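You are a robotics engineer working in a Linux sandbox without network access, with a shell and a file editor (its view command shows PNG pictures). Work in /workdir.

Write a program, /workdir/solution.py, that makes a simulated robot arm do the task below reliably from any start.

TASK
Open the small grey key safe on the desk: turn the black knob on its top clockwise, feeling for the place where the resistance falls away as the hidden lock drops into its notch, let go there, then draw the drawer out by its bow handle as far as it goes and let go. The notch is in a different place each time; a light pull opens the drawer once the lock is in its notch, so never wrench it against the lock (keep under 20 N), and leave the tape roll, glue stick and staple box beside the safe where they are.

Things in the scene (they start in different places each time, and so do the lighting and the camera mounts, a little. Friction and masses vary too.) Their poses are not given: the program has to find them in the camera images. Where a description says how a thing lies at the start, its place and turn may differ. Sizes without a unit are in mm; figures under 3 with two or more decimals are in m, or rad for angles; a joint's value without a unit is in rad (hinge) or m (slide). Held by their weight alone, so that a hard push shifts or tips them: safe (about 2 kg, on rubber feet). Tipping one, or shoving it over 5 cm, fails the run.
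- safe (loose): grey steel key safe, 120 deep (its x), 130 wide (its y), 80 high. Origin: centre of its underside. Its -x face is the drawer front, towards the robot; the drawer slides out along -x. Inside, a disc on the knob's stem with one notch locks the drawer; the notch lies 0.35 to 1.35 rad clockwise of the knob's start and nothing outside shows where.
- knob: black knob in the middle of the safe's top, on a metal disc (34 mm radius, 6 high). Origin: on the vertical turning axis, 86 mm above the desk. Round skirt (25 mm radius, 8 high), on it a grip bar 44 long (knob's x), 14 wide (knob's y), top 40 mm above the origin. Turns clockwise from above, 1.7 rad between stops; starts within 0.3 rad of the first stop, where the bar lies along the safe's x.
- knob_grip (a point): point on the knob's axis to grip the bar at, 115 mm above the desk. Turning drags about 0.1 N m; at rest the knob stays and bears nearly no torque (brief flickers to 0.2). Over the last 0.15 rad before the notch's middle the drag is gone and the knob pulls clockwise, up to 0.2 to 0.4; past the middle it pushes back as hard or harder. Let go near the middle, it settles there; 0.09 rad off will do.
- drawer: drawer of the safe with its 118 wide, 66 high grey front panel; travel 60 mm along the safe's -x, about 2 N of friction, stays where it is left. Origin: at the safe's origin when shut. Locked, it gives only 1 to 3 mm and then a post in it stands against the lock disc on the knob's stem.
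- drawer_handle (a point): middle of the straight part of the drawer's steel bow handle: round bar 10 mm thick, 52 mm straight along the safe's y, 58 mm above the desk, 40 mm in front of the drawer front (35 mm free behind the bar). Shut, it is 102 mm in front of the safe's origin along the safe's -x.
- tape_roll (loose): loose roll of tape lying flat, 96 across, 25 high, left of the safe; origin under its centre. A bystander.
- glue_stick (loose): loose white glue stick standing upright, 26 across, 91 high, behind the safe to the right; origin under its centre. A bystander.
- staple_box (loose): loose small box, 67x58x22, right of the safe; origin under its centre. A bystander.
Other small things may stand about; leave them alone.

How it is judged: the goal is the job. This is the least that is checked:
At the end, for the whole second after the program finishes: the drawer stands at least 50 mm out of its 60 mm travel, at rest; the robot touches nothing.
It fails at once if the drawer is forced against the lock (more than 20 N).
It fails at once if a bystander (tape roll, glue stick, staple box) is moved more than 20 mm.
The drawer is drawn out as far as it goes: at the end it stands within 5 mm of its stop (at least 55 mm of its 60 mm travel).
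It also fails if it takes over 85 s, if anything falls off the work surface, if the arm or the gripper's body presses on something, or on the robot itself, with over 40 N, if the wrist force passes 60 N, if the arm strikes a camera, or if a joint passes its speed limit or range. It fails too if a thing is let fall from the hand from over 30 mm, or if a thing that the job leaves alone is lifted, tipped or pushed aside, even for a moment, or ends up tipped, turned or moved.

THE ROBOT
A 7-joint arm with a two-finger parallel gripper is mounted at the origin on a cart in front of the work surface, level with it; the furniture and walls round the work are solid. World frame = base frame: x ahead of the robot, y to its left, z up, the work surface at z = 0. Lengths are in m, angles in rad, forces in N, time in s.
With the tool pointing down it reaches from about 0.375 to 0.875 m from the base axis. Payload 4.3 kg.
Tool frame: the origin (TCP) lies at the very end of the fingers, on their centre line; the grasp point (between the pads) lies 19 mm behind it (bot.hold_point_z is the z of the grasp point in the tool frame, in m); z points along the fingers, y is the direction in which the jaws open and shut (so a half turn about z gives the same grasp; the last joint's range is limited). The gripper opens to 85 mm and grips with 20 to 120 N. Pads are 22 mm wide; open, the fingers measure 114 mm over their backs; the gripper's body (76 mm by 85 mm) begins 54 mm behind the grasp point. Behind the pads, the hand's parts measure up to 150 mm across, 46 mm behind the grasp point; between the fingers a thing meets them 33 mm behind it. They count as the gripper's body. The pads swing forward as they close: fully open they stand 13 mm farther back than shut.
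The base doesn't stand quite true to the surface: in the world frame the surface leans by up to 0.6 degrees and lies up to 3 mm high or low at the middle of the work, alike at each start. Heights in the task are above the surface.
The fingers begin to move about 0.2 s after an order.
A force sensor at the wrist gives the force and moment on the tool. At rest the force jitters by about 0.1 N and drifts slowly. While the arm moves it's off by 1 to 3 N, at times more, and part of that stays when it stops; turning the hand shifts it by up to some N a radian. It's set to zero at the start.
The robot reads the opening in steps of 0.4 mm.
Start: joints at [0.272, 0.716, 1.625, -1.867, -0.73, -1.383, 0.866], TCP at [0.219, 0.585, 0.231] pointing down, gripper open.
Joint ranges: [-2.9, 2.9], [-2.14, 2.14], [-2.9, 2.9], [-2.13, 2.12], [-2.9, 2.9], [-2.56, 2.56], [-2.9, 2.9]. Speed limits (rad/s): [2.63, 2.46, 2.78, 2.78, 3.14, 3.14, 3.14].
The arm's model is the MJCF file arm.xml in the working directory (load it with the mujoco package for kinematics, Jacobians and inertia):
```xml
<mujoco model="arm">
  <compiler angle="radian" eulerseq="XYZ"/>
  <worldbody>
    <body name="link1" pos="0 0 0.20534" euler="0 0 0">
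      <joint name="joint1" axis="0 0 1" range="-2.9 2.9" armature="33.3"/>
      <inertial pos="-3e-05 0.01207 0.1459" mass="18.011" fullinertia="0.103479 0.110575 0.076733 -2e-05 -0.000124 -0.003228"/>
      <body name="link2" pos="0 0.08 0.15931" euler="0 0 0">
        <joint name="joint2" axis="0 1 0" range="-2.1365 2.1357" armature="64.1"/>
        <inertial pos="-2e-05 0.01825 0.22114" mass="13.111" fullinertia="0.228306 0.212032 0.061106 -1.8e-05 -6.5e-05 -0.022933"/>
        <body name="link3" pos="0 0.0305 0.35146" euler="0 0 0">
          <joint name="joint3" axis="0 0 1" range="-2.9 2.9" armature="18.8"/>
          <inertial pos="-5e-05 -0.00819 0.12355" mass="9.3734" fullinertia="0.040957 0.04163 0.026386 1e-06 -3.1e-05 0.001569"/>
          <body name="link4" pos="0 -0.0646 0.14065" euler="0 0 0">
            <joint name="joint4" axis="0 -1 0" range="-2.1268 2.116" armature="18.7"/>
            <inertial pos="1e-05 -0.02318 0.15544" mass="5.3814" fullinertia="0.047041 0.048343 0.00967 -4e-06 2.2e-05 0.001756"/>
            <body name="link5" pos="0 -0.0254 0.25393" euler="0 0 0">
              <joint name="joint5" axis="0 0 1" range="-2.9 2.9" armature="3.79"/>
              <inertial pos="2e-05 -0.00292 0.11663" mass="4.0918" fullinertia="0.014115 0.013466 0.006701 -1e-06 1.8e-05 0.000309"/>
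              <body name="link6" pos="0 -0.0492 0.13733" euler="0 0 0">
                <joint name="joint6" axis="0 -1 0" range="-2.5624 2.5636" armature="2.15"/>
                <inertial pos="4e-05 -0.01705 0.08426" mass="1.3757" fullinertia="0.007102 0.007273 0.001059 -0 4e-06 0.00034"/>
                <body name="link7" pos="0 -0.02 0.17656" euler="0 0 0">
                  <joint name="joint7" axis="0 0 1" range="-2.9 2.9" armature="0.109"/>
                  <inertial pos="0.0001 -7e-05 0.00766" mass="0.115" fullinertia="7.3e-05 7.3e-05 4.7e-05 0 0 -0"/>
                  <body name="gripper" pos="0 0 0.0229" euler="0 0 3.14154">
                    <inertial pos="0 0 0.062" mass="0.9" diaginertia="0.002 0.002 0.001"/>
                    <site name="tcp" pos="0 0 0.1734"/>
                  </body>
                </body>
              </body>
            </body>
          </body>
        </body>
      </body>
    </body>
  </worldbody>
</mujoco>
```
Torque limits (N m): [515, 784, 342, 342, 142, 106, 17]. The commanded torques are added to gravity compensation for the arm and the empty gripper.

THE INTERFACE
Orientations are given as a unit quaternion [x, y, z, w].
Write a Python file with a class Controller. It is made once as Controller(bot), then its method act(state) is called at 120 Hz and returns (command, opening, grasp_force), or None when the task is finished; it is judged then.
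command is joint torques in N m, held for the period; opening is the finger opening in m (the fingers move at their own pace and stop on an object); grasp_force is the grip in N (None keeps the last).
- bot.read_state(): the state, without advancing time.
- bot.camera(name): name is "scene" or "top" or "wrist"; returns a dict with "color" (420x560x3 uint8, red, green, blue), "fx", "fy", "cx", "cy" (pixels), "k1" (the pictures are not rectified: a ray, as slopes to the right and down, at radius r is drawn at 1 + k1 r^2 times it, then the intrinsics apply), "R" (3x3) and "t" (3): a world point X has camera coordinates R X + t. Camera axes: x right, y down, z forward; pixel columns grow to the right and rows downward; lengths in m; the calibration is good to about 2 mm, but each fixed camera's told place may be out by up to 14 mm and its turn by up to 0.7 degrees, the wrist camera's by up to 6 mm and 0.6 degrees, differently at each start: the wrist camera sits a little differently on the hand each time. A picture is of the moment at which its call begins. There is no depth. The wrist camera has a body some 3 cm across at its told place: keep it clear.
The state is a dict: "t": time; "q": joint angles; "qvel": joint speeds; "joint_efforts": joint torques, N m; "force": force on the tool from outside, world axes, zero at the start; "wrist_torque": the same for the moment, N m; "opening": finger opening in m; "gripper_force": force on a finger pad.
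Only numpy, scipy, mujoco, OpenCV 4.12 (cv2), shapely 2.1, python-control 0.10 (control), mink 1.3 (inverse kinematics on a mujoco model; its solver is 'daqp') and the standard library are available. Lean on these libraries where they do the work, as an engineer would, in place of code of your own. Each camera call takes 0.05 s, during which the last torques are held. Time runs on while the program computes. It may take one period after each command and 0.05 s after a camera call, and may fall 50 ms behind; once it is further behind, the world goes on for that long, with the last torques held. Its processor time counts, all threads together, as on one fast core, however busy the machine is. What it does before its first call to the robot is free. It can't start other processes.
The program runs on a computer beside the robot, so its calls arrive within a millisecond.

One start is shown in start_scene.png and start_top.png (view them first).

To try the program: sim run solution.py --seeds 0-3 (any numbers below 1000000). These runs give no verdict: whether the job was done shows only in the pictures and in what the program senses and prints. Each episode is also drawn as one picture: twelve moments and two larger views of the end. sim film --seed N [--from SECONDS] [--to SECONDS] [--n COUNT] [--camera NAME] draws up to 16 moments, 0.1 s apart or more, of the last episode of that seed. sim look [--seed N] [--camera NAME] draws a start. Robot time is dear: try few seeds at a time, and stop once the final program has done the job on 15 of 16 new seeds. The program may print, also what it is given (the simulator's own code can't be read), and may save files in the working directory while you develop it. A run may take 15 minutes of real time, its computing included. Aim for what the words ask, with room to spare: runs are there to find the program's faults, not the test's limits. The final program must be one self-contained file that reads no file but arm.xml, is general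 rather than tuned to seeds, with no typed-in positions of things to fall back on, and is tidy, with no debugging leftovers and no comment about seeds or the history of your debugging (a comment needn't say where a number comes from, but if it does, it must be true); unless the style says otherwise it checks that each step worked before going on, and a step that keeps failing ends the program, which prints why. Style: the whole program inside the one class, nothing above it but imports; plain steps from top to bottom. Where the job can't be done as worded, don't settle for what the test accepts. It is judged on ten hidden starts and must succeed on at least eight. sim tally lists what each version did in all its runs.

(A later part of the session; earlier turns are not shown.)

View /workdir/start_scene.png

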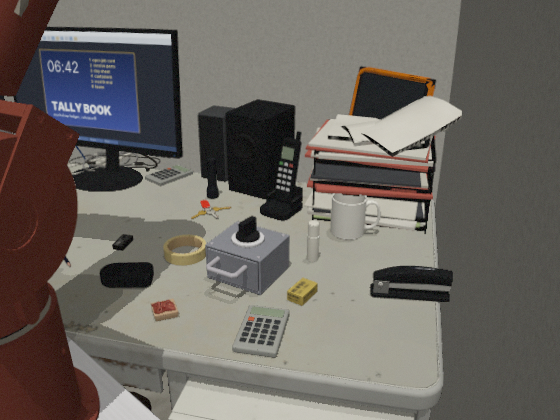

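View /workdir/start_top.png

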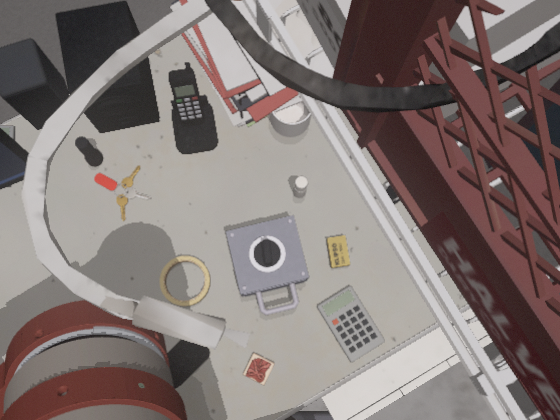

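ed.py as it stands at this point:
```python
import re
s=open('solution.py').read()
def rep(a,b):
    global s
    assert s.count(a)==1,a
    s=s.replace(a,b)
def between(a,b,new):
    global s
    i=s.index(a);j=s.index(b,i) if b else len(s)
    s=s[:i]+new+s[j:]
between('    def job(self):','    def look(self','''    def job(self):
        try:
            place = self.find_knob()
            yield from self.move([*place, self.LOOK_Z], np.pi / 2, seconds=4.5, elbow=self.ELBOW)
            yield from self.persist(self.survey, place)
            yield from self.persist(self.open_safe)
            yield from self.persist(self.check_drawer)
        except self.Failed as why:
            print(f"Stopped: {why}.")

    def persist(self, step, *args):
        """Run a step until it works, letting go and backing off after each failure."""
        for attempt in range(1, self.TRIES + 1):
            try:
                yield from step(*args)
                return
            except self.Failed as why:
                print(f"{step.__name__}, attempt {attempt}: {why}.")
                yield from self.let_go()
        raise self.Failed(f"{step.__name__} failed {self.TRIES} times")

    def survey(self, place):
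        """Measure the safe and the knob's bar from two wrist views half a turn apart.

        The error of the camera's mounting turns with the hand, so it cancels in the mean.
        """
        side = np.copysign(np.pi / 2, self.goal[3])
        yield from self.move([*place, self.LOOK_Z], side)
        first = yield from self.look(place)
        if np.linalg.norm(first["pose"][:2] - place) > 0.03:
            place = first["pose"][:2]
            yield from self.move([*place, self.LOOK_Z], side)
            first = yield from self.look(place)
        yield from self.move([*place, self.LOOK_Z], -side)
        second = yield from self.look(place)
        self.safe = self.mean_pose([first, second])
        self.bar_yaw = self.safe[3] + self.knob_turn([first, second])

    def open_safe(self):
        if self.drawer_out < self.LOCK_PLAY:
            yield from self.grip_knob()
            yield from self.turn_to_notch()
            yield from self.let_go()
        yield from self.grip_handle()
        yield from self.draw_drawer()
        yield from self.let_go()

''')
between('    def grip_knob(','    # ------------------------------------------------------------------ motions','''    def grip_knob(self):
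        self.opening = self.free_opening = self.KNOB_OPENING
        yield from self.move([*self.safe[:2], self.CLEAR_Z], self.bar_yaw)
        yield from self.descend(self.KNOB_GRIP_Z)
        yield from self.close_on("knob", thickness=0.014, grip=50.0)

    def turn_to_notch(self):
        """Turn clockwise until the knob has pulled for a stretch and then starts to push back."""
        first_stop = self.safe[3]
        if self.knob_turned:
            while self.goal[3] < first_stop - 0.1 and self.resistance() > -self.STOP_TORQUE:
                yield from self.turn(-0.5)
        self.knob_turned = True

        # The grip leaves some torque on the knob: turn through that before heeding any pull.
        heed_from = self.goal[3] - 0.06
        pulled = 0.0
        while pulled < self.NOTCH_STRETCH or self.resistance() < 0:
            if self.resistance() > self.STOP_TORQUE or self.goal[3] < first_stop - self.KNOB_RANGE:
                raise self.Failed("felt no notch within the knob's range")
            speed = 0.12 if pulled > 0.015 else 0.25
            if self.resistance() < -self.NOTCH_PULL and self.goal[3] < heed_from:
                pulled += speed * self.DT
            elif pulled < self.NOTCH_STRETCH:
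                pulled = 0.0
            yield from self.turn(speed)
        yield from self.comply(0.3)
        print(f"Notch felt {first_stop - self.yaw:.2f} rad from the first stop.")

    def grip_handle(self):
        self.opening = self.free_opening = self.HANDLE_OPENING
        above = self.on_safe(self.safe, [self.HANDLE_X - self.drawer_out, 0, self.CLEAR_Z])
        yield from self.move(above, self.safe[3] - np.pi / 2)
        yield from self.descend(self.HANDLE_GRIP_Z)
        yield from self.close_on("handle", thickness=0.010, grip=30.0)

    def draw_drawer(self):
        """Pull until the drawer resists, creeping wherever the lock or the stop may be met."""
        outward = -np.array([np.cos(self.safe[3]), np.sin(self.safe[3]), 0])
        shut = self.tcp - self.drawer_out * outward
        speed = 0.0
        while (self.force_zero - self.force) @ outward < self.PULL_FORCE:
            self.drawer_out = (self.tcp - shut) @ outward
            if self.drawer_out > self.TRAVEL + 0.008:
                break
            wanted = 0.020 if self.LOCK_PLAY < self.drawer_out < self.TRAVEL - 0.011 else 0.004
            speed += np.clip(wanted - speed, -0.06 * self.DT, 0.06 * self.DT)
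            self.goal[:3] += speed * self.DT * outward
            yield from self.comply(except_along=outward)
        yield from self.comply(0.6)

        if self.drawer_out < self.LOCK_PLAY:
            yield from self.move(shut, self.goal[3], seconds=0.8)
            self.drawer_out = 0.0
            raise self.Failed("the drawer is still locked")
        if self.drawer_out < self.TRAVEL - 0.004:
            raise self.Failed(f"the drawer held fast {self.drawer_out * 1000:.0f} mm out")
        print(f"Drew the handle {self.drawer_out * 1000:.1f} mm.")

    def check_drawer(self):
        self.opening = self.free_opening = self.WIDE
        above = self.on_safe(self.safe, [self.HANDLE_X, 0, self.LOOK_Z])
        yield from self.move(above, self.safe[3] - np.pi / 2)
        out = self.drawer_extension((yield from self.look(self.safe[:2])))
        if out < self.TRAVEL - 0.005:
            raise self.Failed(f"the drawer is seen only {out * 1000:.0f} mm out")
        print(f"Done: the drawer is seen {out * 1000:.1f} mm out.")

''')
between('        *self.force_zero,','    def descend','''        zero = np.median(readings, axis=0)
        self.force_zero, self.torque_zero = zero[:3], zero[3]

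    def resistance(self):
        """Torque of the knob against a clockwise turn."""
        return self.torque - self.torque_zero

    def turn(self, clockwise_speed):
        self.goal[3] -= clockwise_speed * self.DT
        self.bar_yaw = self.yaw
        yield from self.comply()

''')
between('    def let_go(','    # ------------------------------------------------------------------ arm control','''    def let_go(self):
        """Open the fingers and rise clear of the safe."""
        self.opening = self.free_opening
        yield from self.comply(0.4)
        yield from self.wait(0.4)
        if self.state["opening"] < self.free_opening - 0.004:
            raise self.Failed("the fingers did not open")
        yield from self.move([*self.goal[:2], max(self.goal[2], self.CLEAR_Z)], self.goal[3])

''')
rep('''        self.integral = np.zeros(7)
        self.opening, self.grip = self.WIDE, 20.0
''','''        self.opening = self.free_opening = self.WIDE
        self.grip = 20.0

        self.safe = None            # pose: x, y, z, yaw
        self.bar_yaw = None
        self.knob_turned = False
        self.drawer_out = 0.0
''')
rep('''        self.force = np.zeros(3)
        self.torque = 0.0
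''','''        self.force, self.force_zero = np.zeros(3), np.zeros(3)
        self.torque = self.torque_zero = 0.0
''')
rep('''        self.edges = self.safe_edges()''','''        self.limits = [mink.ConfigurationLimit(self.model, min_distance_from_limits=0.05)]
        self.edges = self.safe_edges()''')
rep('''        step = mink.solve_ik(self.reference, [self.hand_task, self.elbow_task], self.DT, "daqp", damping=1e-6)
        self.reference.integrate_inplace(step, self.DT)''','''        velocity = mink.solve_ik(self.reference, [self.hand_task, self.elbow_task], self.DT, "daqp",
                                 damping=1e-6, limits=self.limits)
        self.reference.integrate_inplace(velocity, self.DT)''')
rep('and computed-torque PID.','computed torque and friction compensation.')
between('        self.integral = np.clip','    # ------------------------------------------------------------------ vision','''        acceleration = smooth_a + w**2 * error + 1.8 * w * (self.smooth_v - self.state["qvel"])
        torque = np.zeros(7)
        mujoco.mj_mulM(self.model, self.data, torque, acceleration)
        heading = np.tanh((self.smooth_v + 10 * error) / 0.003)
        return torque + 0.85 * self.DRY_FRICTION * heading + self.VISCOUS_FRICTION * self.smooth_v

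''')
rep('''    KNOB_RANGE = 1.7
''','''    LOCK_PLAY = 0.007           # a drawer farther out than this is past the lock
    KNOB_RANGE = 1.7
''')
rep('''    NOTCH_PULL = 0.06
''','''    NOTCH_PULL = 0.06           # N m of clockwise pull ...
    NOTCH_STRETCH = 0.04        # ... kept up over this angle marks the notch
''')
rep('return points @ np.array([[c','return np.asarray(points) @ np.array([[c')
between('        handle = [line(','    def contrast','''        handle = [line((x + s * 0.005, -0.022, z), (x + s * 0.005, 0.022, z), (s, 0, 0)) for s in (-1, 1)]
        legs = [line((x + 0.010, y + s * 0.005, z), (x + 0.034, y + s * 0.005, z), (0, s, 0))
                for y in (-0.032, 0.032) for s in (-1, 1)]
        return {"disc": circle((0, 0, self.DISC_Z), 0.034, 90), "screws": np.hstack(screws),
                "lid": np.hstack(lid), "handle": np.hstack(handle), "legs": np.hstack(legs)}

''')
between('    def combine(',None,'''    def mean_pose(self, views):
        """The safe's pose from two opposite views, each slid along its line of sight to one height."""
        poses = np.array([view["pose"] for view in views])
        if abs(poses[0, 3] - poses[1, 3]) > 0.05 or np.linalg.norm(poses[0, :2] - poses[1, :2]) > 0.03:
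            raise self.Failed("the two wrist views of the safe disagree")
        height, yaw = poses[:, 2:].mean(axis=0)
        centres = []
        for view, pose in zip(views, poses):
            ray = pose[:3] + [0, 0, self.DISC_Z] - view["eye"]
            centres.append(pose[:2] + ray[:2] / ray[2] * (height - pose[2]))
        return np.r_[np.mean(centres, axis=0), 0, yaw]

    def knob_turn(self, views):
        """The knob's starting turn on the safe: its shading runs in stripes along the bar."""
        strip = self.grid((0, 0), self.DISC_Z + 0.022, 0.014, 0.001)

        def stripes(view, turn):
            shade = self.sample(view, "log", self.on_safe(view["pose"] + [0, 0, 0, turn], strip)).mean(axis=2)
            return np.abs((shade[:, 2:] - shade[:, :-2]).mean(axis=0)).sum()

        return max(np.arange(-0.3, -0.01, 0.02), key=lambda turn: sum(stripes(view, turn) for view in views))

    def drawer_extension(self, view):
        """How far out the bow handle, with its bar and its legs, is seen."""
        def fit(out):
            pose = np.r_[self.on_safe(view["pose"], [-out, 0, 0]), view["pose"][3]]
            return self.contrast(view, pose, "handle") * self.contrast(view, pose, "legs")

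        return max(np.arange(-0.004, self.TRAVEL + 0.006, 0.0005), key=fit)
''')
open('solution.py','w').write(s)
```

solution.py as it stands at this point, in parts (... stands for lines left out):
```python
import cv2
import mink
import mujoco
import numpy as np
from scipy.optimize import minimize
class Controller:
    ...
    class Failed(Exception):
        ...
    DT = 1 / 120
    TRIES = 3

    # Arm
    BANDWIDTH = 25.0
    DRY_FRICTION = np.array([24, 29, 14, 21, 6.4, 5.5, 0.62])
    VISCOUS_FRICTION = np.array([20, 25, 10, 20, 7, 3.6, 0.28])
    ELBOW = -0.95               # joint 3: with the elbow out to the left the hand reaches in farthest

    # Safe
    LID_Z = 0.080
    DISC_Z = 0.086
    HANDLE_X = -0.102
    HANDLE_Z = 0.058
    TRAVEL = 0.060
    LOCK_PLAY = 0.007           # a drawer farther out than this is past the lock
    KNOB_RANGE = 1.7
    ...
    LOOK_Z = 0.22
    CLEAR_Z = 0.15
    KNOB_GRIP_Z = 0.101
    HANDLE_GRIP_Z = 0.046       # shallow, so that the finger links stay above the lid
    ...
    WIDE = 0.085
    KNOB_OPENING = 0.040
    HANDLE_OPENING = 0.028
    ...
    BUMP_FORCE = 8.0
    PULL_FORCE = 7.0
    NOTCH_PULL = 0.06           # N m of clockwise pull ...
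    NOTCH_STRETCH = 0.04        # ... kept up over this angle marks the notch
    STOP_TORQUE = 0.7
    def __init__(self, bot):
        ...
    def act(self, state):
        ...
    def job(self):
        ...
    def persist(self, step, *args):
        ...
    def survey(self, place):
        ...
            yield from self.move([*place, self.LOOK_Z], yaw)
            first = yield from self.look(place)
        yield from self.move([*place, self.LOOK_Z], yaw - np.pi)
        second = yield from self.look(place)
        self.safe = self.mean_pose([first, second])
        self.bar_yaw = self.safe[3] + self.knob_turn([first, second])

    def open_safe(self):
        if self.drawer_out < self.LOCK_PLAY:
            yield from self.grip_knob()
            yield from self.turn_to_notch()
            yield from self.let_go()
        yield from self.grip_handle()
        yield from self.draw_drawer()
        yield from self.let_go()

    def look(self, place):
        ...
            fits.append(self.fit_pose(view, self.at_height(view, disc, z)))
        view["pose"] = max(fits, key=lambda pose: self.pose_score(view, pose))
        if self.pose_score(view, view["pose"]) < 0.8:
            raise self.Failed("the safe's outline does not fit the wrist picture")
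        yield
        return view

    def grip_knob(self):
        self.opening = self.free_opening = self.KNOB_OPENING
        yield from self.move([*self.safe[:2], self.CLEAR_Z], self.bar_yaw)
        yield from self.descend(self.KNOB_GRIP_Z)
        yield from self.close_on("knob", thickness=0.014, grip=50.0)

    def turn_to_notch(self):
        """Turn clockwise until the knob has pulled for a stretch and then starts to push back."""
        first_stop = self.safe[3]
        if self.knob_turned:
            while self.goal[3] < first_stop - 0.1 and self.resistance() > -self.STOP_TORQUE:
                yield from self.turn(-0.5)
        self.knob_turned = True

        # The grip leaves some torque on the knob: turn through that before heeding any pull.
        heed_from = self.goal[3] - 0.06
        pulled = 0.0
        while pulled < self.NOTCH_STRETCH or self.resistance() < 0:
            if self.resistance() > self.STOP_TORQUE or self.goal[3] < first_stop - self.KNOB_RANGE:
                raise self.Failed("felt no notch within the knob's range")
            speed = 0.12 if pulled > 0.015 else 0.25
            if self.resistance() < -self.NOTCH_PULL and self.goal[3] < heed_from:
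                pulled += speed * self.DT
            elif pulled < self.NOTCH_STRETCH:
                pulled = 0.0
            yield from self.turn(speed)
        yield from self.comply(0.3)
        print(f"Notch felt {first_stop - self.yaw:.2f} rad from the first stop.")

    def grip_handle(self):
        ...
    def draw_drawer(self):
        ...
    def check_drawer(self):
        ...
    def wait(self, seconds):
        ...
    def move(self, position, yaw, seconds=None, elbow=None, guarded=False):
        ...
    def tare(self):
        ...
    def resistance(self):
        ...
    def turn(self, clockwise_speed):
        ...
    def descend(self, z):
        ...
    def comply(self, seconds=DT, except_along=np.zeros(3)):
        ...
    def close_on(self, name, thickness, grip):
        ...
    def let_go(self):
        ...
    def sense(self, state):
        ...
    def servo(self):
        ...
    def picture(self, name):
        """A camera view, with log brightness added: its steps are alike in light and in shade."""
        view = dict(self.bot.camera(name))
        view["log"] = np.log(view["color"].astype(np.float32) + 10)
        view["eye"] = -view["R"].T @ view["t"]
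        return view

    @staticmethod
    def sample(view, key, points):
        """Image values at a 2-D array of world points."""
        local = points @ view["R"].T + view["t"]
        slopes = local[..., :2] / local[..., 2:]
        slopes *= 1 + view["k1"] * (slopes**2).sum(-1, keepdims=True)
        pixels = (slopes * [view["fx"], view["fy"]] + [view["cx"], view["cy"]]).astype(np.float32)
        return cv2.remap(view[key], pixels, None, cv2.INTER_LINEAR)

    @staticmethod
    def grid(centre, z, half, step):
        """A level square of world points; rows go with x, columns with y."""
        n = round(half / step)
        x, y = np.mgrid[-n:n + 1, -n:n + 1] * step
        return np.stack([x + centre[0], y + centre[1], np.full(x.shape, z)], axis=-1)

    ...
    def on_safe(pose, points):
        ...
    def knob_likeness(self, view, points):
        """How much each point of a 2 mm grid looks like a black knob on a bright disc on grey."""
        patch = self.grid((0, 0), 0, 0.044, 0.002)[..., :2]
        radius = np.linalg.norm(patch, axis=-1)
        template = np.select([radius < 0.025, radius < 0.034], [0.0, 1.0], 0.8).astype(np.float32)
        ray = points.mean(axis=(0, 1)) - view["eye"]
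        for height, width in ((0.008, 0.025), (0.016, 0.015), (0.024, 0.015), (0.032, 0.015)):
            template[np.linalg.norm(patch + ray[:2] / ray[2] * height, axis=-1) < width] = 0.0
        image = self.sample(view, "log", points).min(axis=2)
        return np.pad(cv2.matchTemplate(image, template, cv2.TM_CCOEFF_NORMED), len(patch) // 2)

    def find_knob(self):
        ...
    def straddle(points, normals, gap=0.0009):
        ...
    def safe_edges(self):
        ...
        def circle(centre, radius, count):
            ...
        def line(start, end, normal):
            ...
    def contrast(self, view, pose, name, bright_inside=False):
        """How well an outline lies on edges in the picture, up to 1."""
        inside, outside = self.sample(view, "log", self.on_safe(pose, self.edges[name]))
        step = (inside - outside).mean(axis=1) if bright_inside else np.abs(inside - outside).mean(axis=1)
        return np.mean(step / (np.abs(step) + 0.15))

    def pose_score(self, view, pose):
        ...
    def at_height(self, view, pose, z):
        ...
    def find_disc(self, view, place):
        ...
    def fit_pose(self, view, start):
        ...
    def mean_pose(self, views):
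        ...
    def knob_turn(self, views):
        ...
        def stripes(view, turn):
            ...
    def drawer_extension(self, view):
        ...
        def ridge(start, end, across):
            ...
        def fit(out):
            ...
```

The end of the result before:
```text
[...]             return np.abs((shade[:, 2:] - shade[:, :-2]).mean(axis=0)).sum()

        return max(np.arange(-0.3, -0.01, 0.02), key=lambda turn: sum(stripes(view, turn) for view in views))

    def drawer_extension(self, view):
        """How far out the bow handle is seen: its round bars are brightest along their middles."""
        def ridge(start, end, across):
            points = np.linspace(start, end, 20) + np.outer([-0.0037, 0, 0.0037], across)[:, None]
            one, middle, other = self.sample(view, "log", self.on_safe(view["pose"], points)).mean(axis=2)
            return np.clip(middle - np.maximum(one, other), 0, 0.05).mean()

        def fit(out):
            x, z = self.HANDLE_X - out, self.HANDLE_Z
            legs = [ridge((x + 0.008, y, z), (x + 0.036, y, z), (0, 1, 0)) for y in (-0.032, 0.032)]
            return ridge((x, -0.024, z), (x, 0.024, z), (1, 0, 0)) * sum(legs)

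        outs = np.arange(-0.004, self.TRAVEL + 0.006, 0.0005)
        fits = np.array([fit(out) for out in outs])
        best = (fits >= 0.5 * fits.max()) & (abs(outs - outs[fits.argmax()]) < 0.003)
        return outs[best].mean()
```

```bash
cd /workdir; python - <<'E'
exec(open('ed.py').read().split("between('    def job")[0])
s=s.replace('self.sample(view, "log", ','self.sample(view, ')
rep('def sample(view, key, points)','def sample(view, points)')
rep('cv2.remap(view[key]','cv2.remap(view["log"]')
rep('"""Image values at','"""Log colour values at')
rep('the hand reaches in farthest','the hand can come close to the base')
rep('''        if self.knob_turned:
''','''        if self.knob_turned:        # an earlier attempt may have passed the notch: wind back first
''')
rep('''    def open_safe(self):
''','''    def open_safe(self):
        """Unlock, unless the drawer is already past the lock, then draw the drawer out."""
''')
i=s.index('    def look(');j=s.index('    def grip_knob(');blk=s[i:j];s=s[:i]+s[j:]
rep('    @staticmethod\n    def sample',blk+'    @staticmethod\n    def sample')
open('solution.py','w').write(s)
E
sim run solution.py --seeds 100-107
```

```text
seed 100: ran (37.86 s, 0.23 s of it while the program computed)
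  peaks (forces smoothed over 0.04 s; joint_speed as a share of its limit): {'wrist_N': 7.3, 'joint_speed': 0.74}
  printed:
    Notch felt 1.12 rad from the first stop.
    Drew the handle 60.0 mm.
    Done: the drawer is seen 60.5 mm out.
seed 101: ran (37.19 s, 0.18 s of it while the program computed)
  peaks (forces smoothed over 0.04 s; joint_speed as a share of its limit): {'wrist_N': 8.27, 'joint_speed': 0.74}
  printed:
    Notch felt 0.73 rad from the first stop.
    Drew the handle 60.1 mm.
    Done: the drawer is seen 61.0 mm out.
seed 102: ran (36.26 s, 0.22 s of it while the program computed)
  peaks (forces smoothed over 0.04 s; joint_speed as a share of its limit): {'wrist_N': 7.88, 'joint_speed': 0.74}
  printed:
    Notch felt 0.76 rad from the first stop.
    Drew the handle 60.1 mm.
    Done: the drawer is seen 60.0 mm out.
seed 103: ran (37.18 s, 0.22 s of it while the program computed)
  peaks (forces smoothed over 0.04 s; joint_speed as a share of its limit): {'wrist_N': 10.15, 'joint_speed': 0.74}
  printed:
    Notch felt 0.76 rad from the first stop.
    Drew the handle 59.6 mm.
    Done: the drawer is seen 61.0 mm out.
seed 104: ran (36.98 s, 0.22 s of it while the program computed)
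  peaks (forces smoothed over 0.04 s; joint_speed as a share of its limit): {'wrist_N': 9.61, 'joint_speed': 0.74}
  printed:
    Notch felt 0.84 rad from the first stop.
    Drew the handle 59.8 mm.
    Done: the drawer is seen 60.8 mm out.
seed 105: ran (38.38 s, 0.21 s of it while the program computed)
  peaks (forces smoothed over 0.04 s; joint_speed as a share of its limit): {'wrist_N': 8.89, 'joint_speed': 0.74}
  printed:
    Notch felt 1.27 rad from the first stop.
    Drew the handle 60.2 mm.
    Done: the drawer is seen 60.2 mm out.
seed 106: ran (37.48 s, 0.16 s of it while the program computed)
  peaks (forces smoothed over 0.04 s; joint_speed as a share of its limit): {'wrist_N': 7.51, 'joint_speed': 0.74}
  printed:
    Notch felt 1.08 rad from the first stop.
    Drew the handle 60.0 mm.
    Done: the drawer is seen 60.0 mm out.
seed 107: ran (39.58 s, 0.22 s of it while the program computed)
  peaks (forces smoothed over 0.04 s; joint_speed as a share of its limit): {'wrist_N': 8.21, 'joint_speed': 0.74}
  printed:
    Notch felt 1.32 rad from the first stop.
    Drew the handle 60.2 mm.
    Done: the drawer is seen 60.2 mm out.
seed 100 drawn, picture: /workdir/pics/film_21_100.png
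seed 101 drawn, picture: /workdir/pics/film_21_101.png
seed 102 drawn, picture: /workdir/pics/film_21_102.png
seed 103 drawn, picture: /workdir/pics/film_21_103.png
seed 104 drawn, picture: /workdir/pics/film_21_104.png
seed 105 drawn, picture: /workdir/pics/film_21_105.png
seed 106 drawn, picture: /workdir/pics/film_21_106.png
seed 107 drawn, picture: /workdir/pics/film_21_107.png
8 run
```

View /workdir/pics/film_21_103.png

```bash
cd /workdir; sim run solution.py --seeds 108-115; sim tally; python -c "
import cv2,glob,numpy as np
F=sorted(glob.glob('pics/film_*_1[01][0-9].png'),key=lambda f:f[-7:]);print(len(F))
I=[cv2.imread(f) for f in F]
T=[np.hstack([i[0:225,0:300],i[450:675,900:1200],cv2.resize(i[675:1125,0:600],(300,225),interpolation=cv2.INTER_AREA)]) for i in I]
cv2.imwrite('m.png',np.vstack([np.hstack(T[k:k+2]) for k in range(0,16,2)]))"
```

View /workdir/m.png

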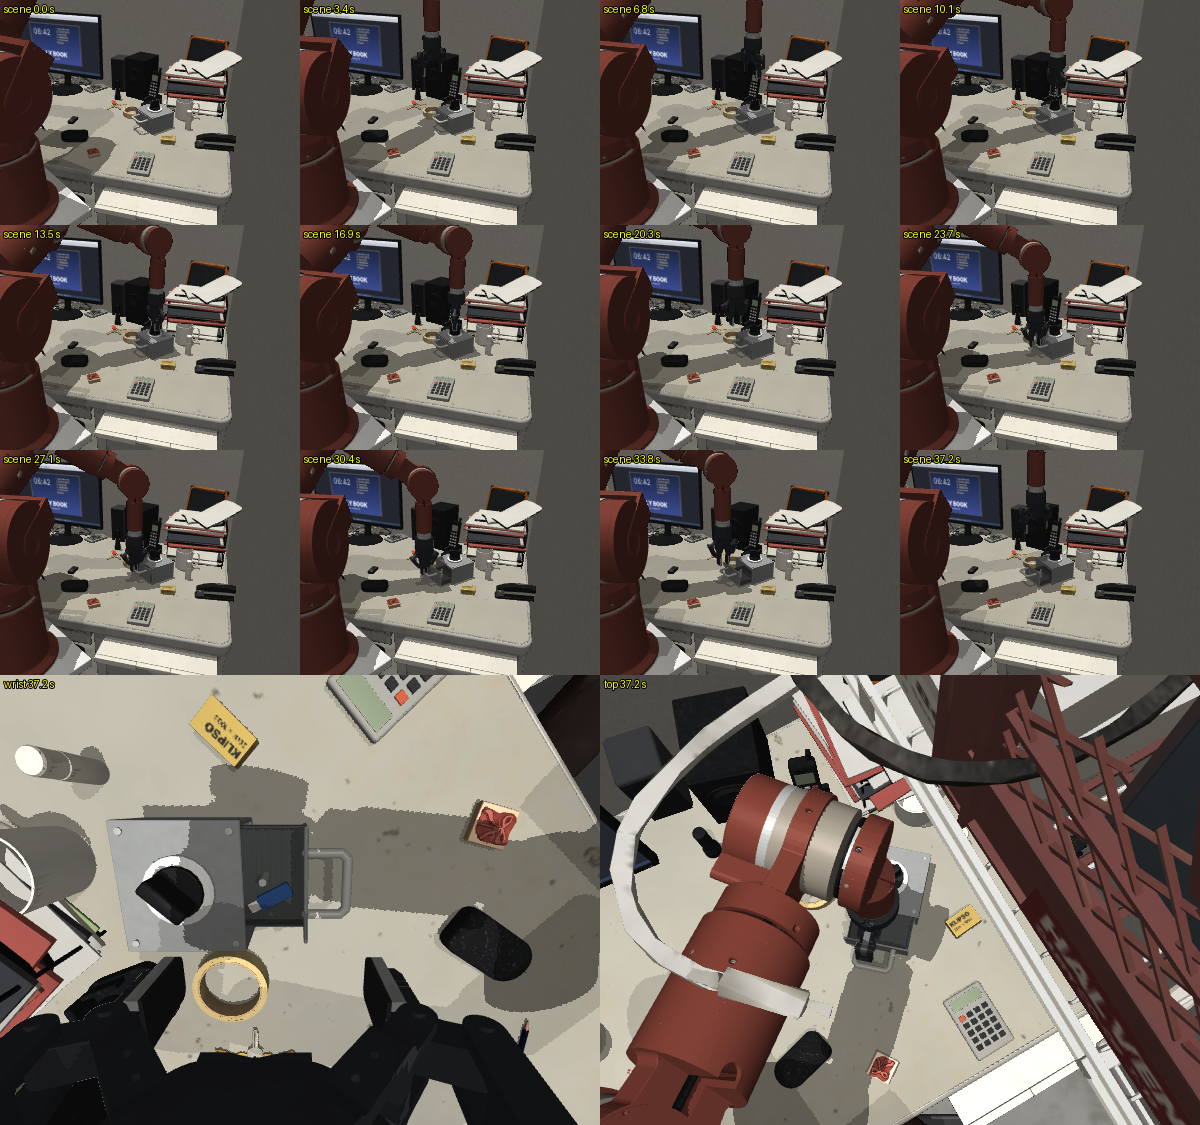

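```text
seed 108: ran (38.68 s, 0.28 s of it while the program computed)
  peaks (forces smoothed over 0.04 s; joint_speed as a share of its limit): {'wrist_N': 8.46, 'joint_speed': 0.74}
  printed:
    Notch felt 1.08 rad from the first stop.
    Drew the handle 60.0 mm.
    Done: the drawer is seen 60.5 mm out.
seed 109: ran (38.75 s, 0.16 s of it while the program computed)
  peaks (forces smoothed over 0.04 s; joint_speed as a share of its limit): {'wrist_N': 8.3, 'joint_speed': 0.74}
  printed:
    Notch felt 1.16 rad from the first stop.
    Drew the handle 60.1 mm.
    Done: the drawer is seen 61.2 mm out.
seed 110: ran (38.39 s, 0.21 s of it while the program computed)
  peaks (forces smoothed over 0.04 s; joint_speed as a share of its limit): {'wrist_N': 8.25, 'joint_speed': 0.74}
  printed:
    Notch felt 1.25 rad from the first stop.
    Drew the handle 60.2 mm.
    Done: the drawer is seen 59.2 mm out.
seed 111: ran (37.62 s, 0.17 s of it while the program computed)
  peaks (forces smoothed over 0.04 s; joint_speed as a share of its limit): {'wrist_N': 8.23, 'joint_speed': 0.74}
  printed:
    Notch felt 1.01 rad from the first stop.
    Drew the handle 59.6 mm.
    Done: the drawer is seen 60.0 mm out.
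seed 112: ran (38.06 s, 0.22 s of it while the program computed)
  peaks (forces smoothed over 0.04 s; joint_speed as a share of its limit): {'wrist_N': 8.24, 'joint_speed': 0.74}
  printed:
    Notch felt 1.22 rad from the first stop.
    Drew the handle 60.1 mm.
    Done: the drawer is seen 61.2 mm out.
seed 113: ran (36.54 s, 0.23 s of it while the program computed)
  peaks (forces smoothed over 0.04 s; joint_speed as a share of its limit): {'wrist_N': 8.6, 'joint_speed': 0.74}
  printed:
    Notch felt 0.78 rad from the first stop.
    Drew the handle 60.1 mm.
    Done: the drawer is seen 61.2 mm out.
seed 114: ran (37.38 s, 0.25 s of it while the program computed)
  peaks (forces smoothed over 0.04 s; joint_speed as a share of its limit): {'wrist_N': 7.83, 'joint_speed': 0.74}
  printed:
    Notch felt 0.95 rad from the first stop.
    Drew the handle 60.2 mm.
    Done: the drawer is seen 61.2 mm out.
seed 115: ran (38.02 s, 0.18 s of it while the program computed)
  peaks (forces smoothed over 0.04 s; joint_speed as a share of its limit): {'wrist_N': 8.68, 'joint_speed': 0.74}
  printed:
    Notch felt 0.95 rad from the first stop.
    Drew the handle 60.1 mm.
    Done: the drawer is seen 60.8 mm out.
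seed 108 drawn, picture: /workdir/pics/film_29_108.png
seed 109 drawn, picture: /workdir/pics/film_29_109.png
seed 110 drawn, picture: /workdir/pics/film_29_110.png
seed 111 drawn, picture: /workdir/pics/film_29_111.png
seed 112 drawn, picture: /workdir/pics/film_29_112.png
seed 113 drawn, picture: /workdir/pics/film_29_113.png
seed 114 drawn, picture: /workdir/pics/film_29_114.png
seed 115 drawn, picture: /workdir/pics/film_29_115.png
8 run
version 1, probe.py: 4 runs, on seeds 0-3; peak wrist force 0 N, highest fall 0 mm, largest shift of a thing to be left alone 0 mm
version 2, probe2.py: 2 runs, on seeds 1-2; peak wrist force 3 N, highest fall 0 mm, largest shift of a thing to be left alone 0 mm
version 3, dev.py: 2 runs, on seeds 0-1; peak wrist force 20 N, highest fall 0 mm, largest shift of a thing to be left alone 74 mm
version 4, dev.py: 3 runs, on seeds 2-4; peak wrist force 8 N, highest fall 0 mm, largest shift of a thing to be left alone 60 mm
version 5, dev.py: 1 runs, on seeds 3; peak wrist force 8 N, highest fall 0 mm, largest shift of a thing to be left alone 60 mm
version 6, dev2.py: 1 runs, on seeds 5; peak wrist force 8 N, highest fall 0 mm, largest shift of a thing to be left alone 60 mm
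version 7, solution.py as it stands: 16 runs, on seeds 100-115; peak wrist force 10 N, highest fall 0 mm, largest shift of a thing to be left alone 60 mm
16
```

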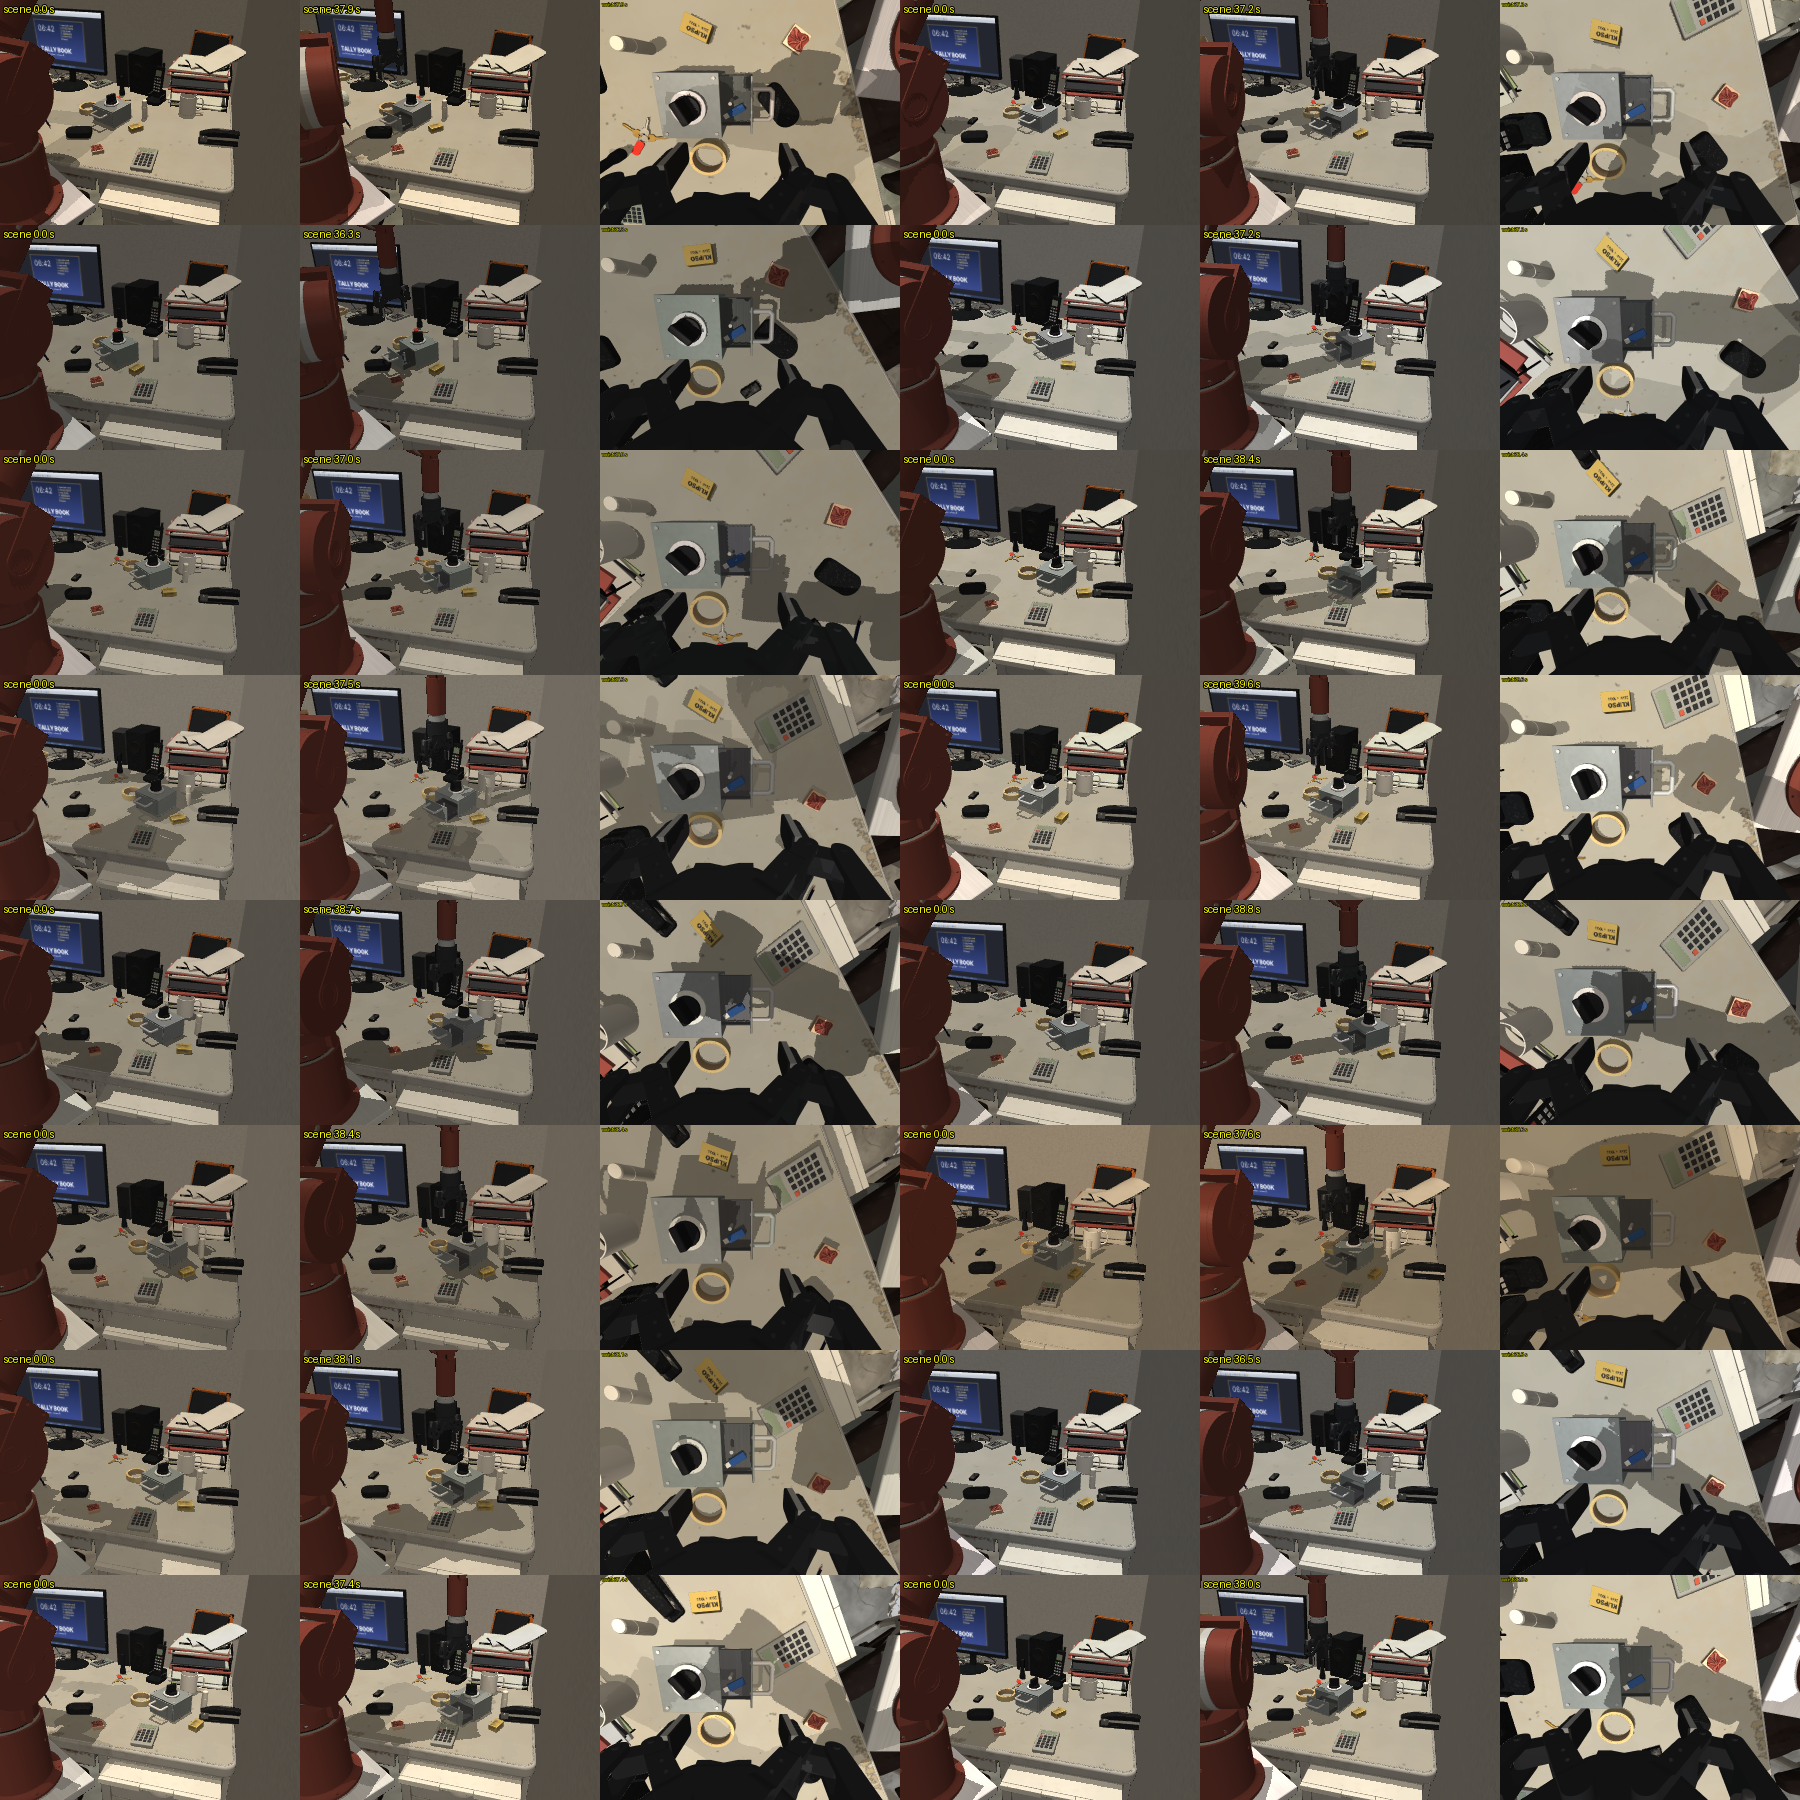

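```bash
cd /workdir; python -c "
import cv2,glob,numpy as np
F=sorted(glob.glob('pics/film_*_1[01][0-9].png'),key=lambda f:f[-7:])
T=[]
for f in F:
    i=cv2.imread(f);a=i[0:225,0:300];b=i[450:675,900:1200]
    g=lambda x:cv2.cvtColor(x,cv2.COLOR_BGR2GRAY)
    T.append(cv2.resize(np.dstack([g(b),g(b),g(a)])[70:190,50:250],None,fx=2.5,fy=2.5,interpolation=cv2.INTER_CUBIC))
cv2.imwrite('m.png',cv2.convertScaleAbs(np.vstack([np.hstack(T[k:k+4]) for k in range(0,16,4)]),alpha=1.35))"; sim film --seed 102 --from 25 --to 36.2 --n 12 --camera wrist
```

View /workdir/m.png

```text
picture: /workdir/pics/part_0_102.png
```

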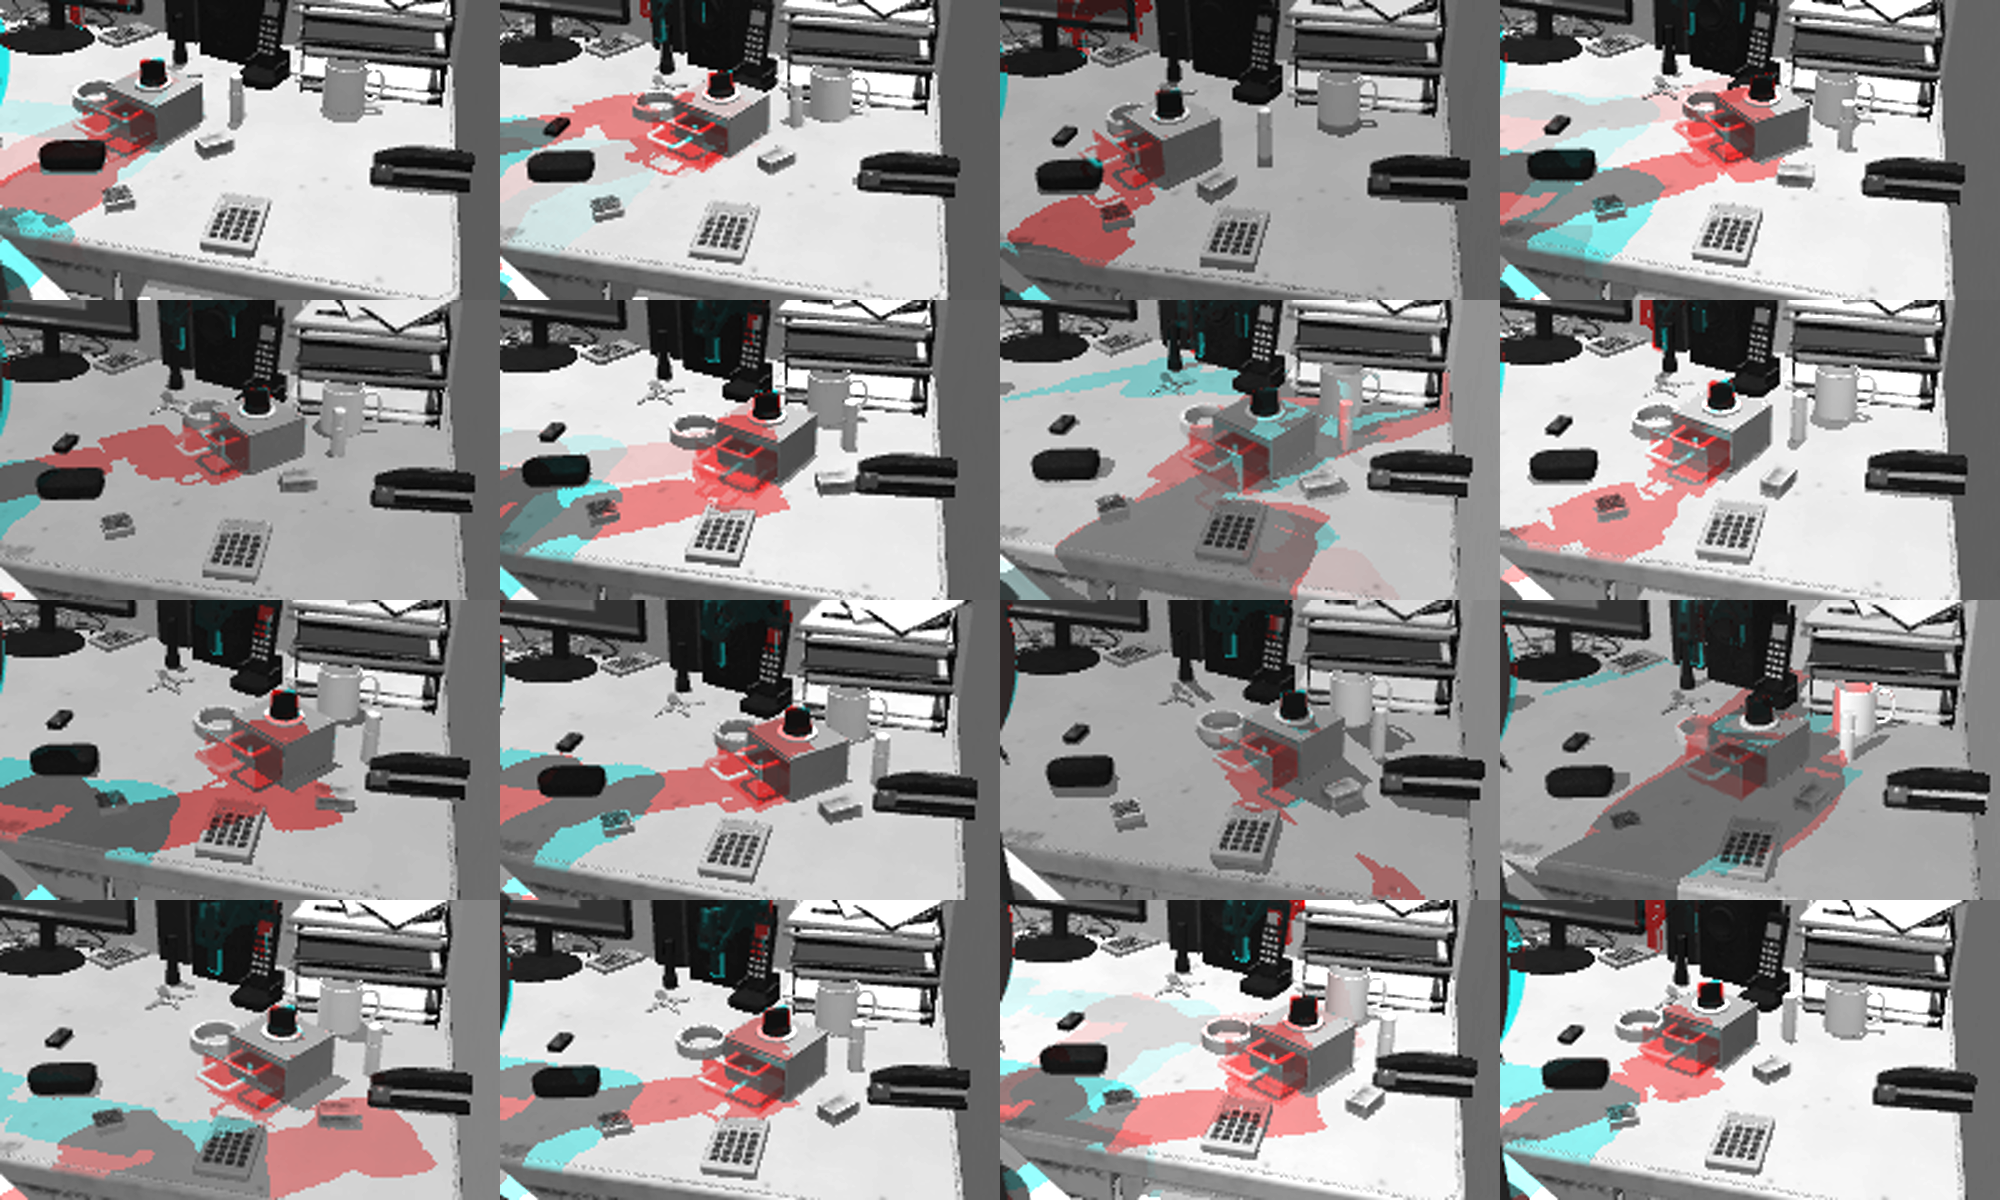

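```bash
cd /workdir; rm -rf d __pycache__ ed*.py t[0-9].py k*.py p.py off.py probe*.py dev*.py wrap.txt m.png p.png; ls; sim tally | tail -1
```

```text
arm.xml
pics
solution.py
start_scene.png
start_top.png
version 7, solution.py as it stands: 16 runs, on seeds 100-115; peak wrist force 10 N, highest fall 0 mm, largest shift of a thing to be left alone 60 mm
```

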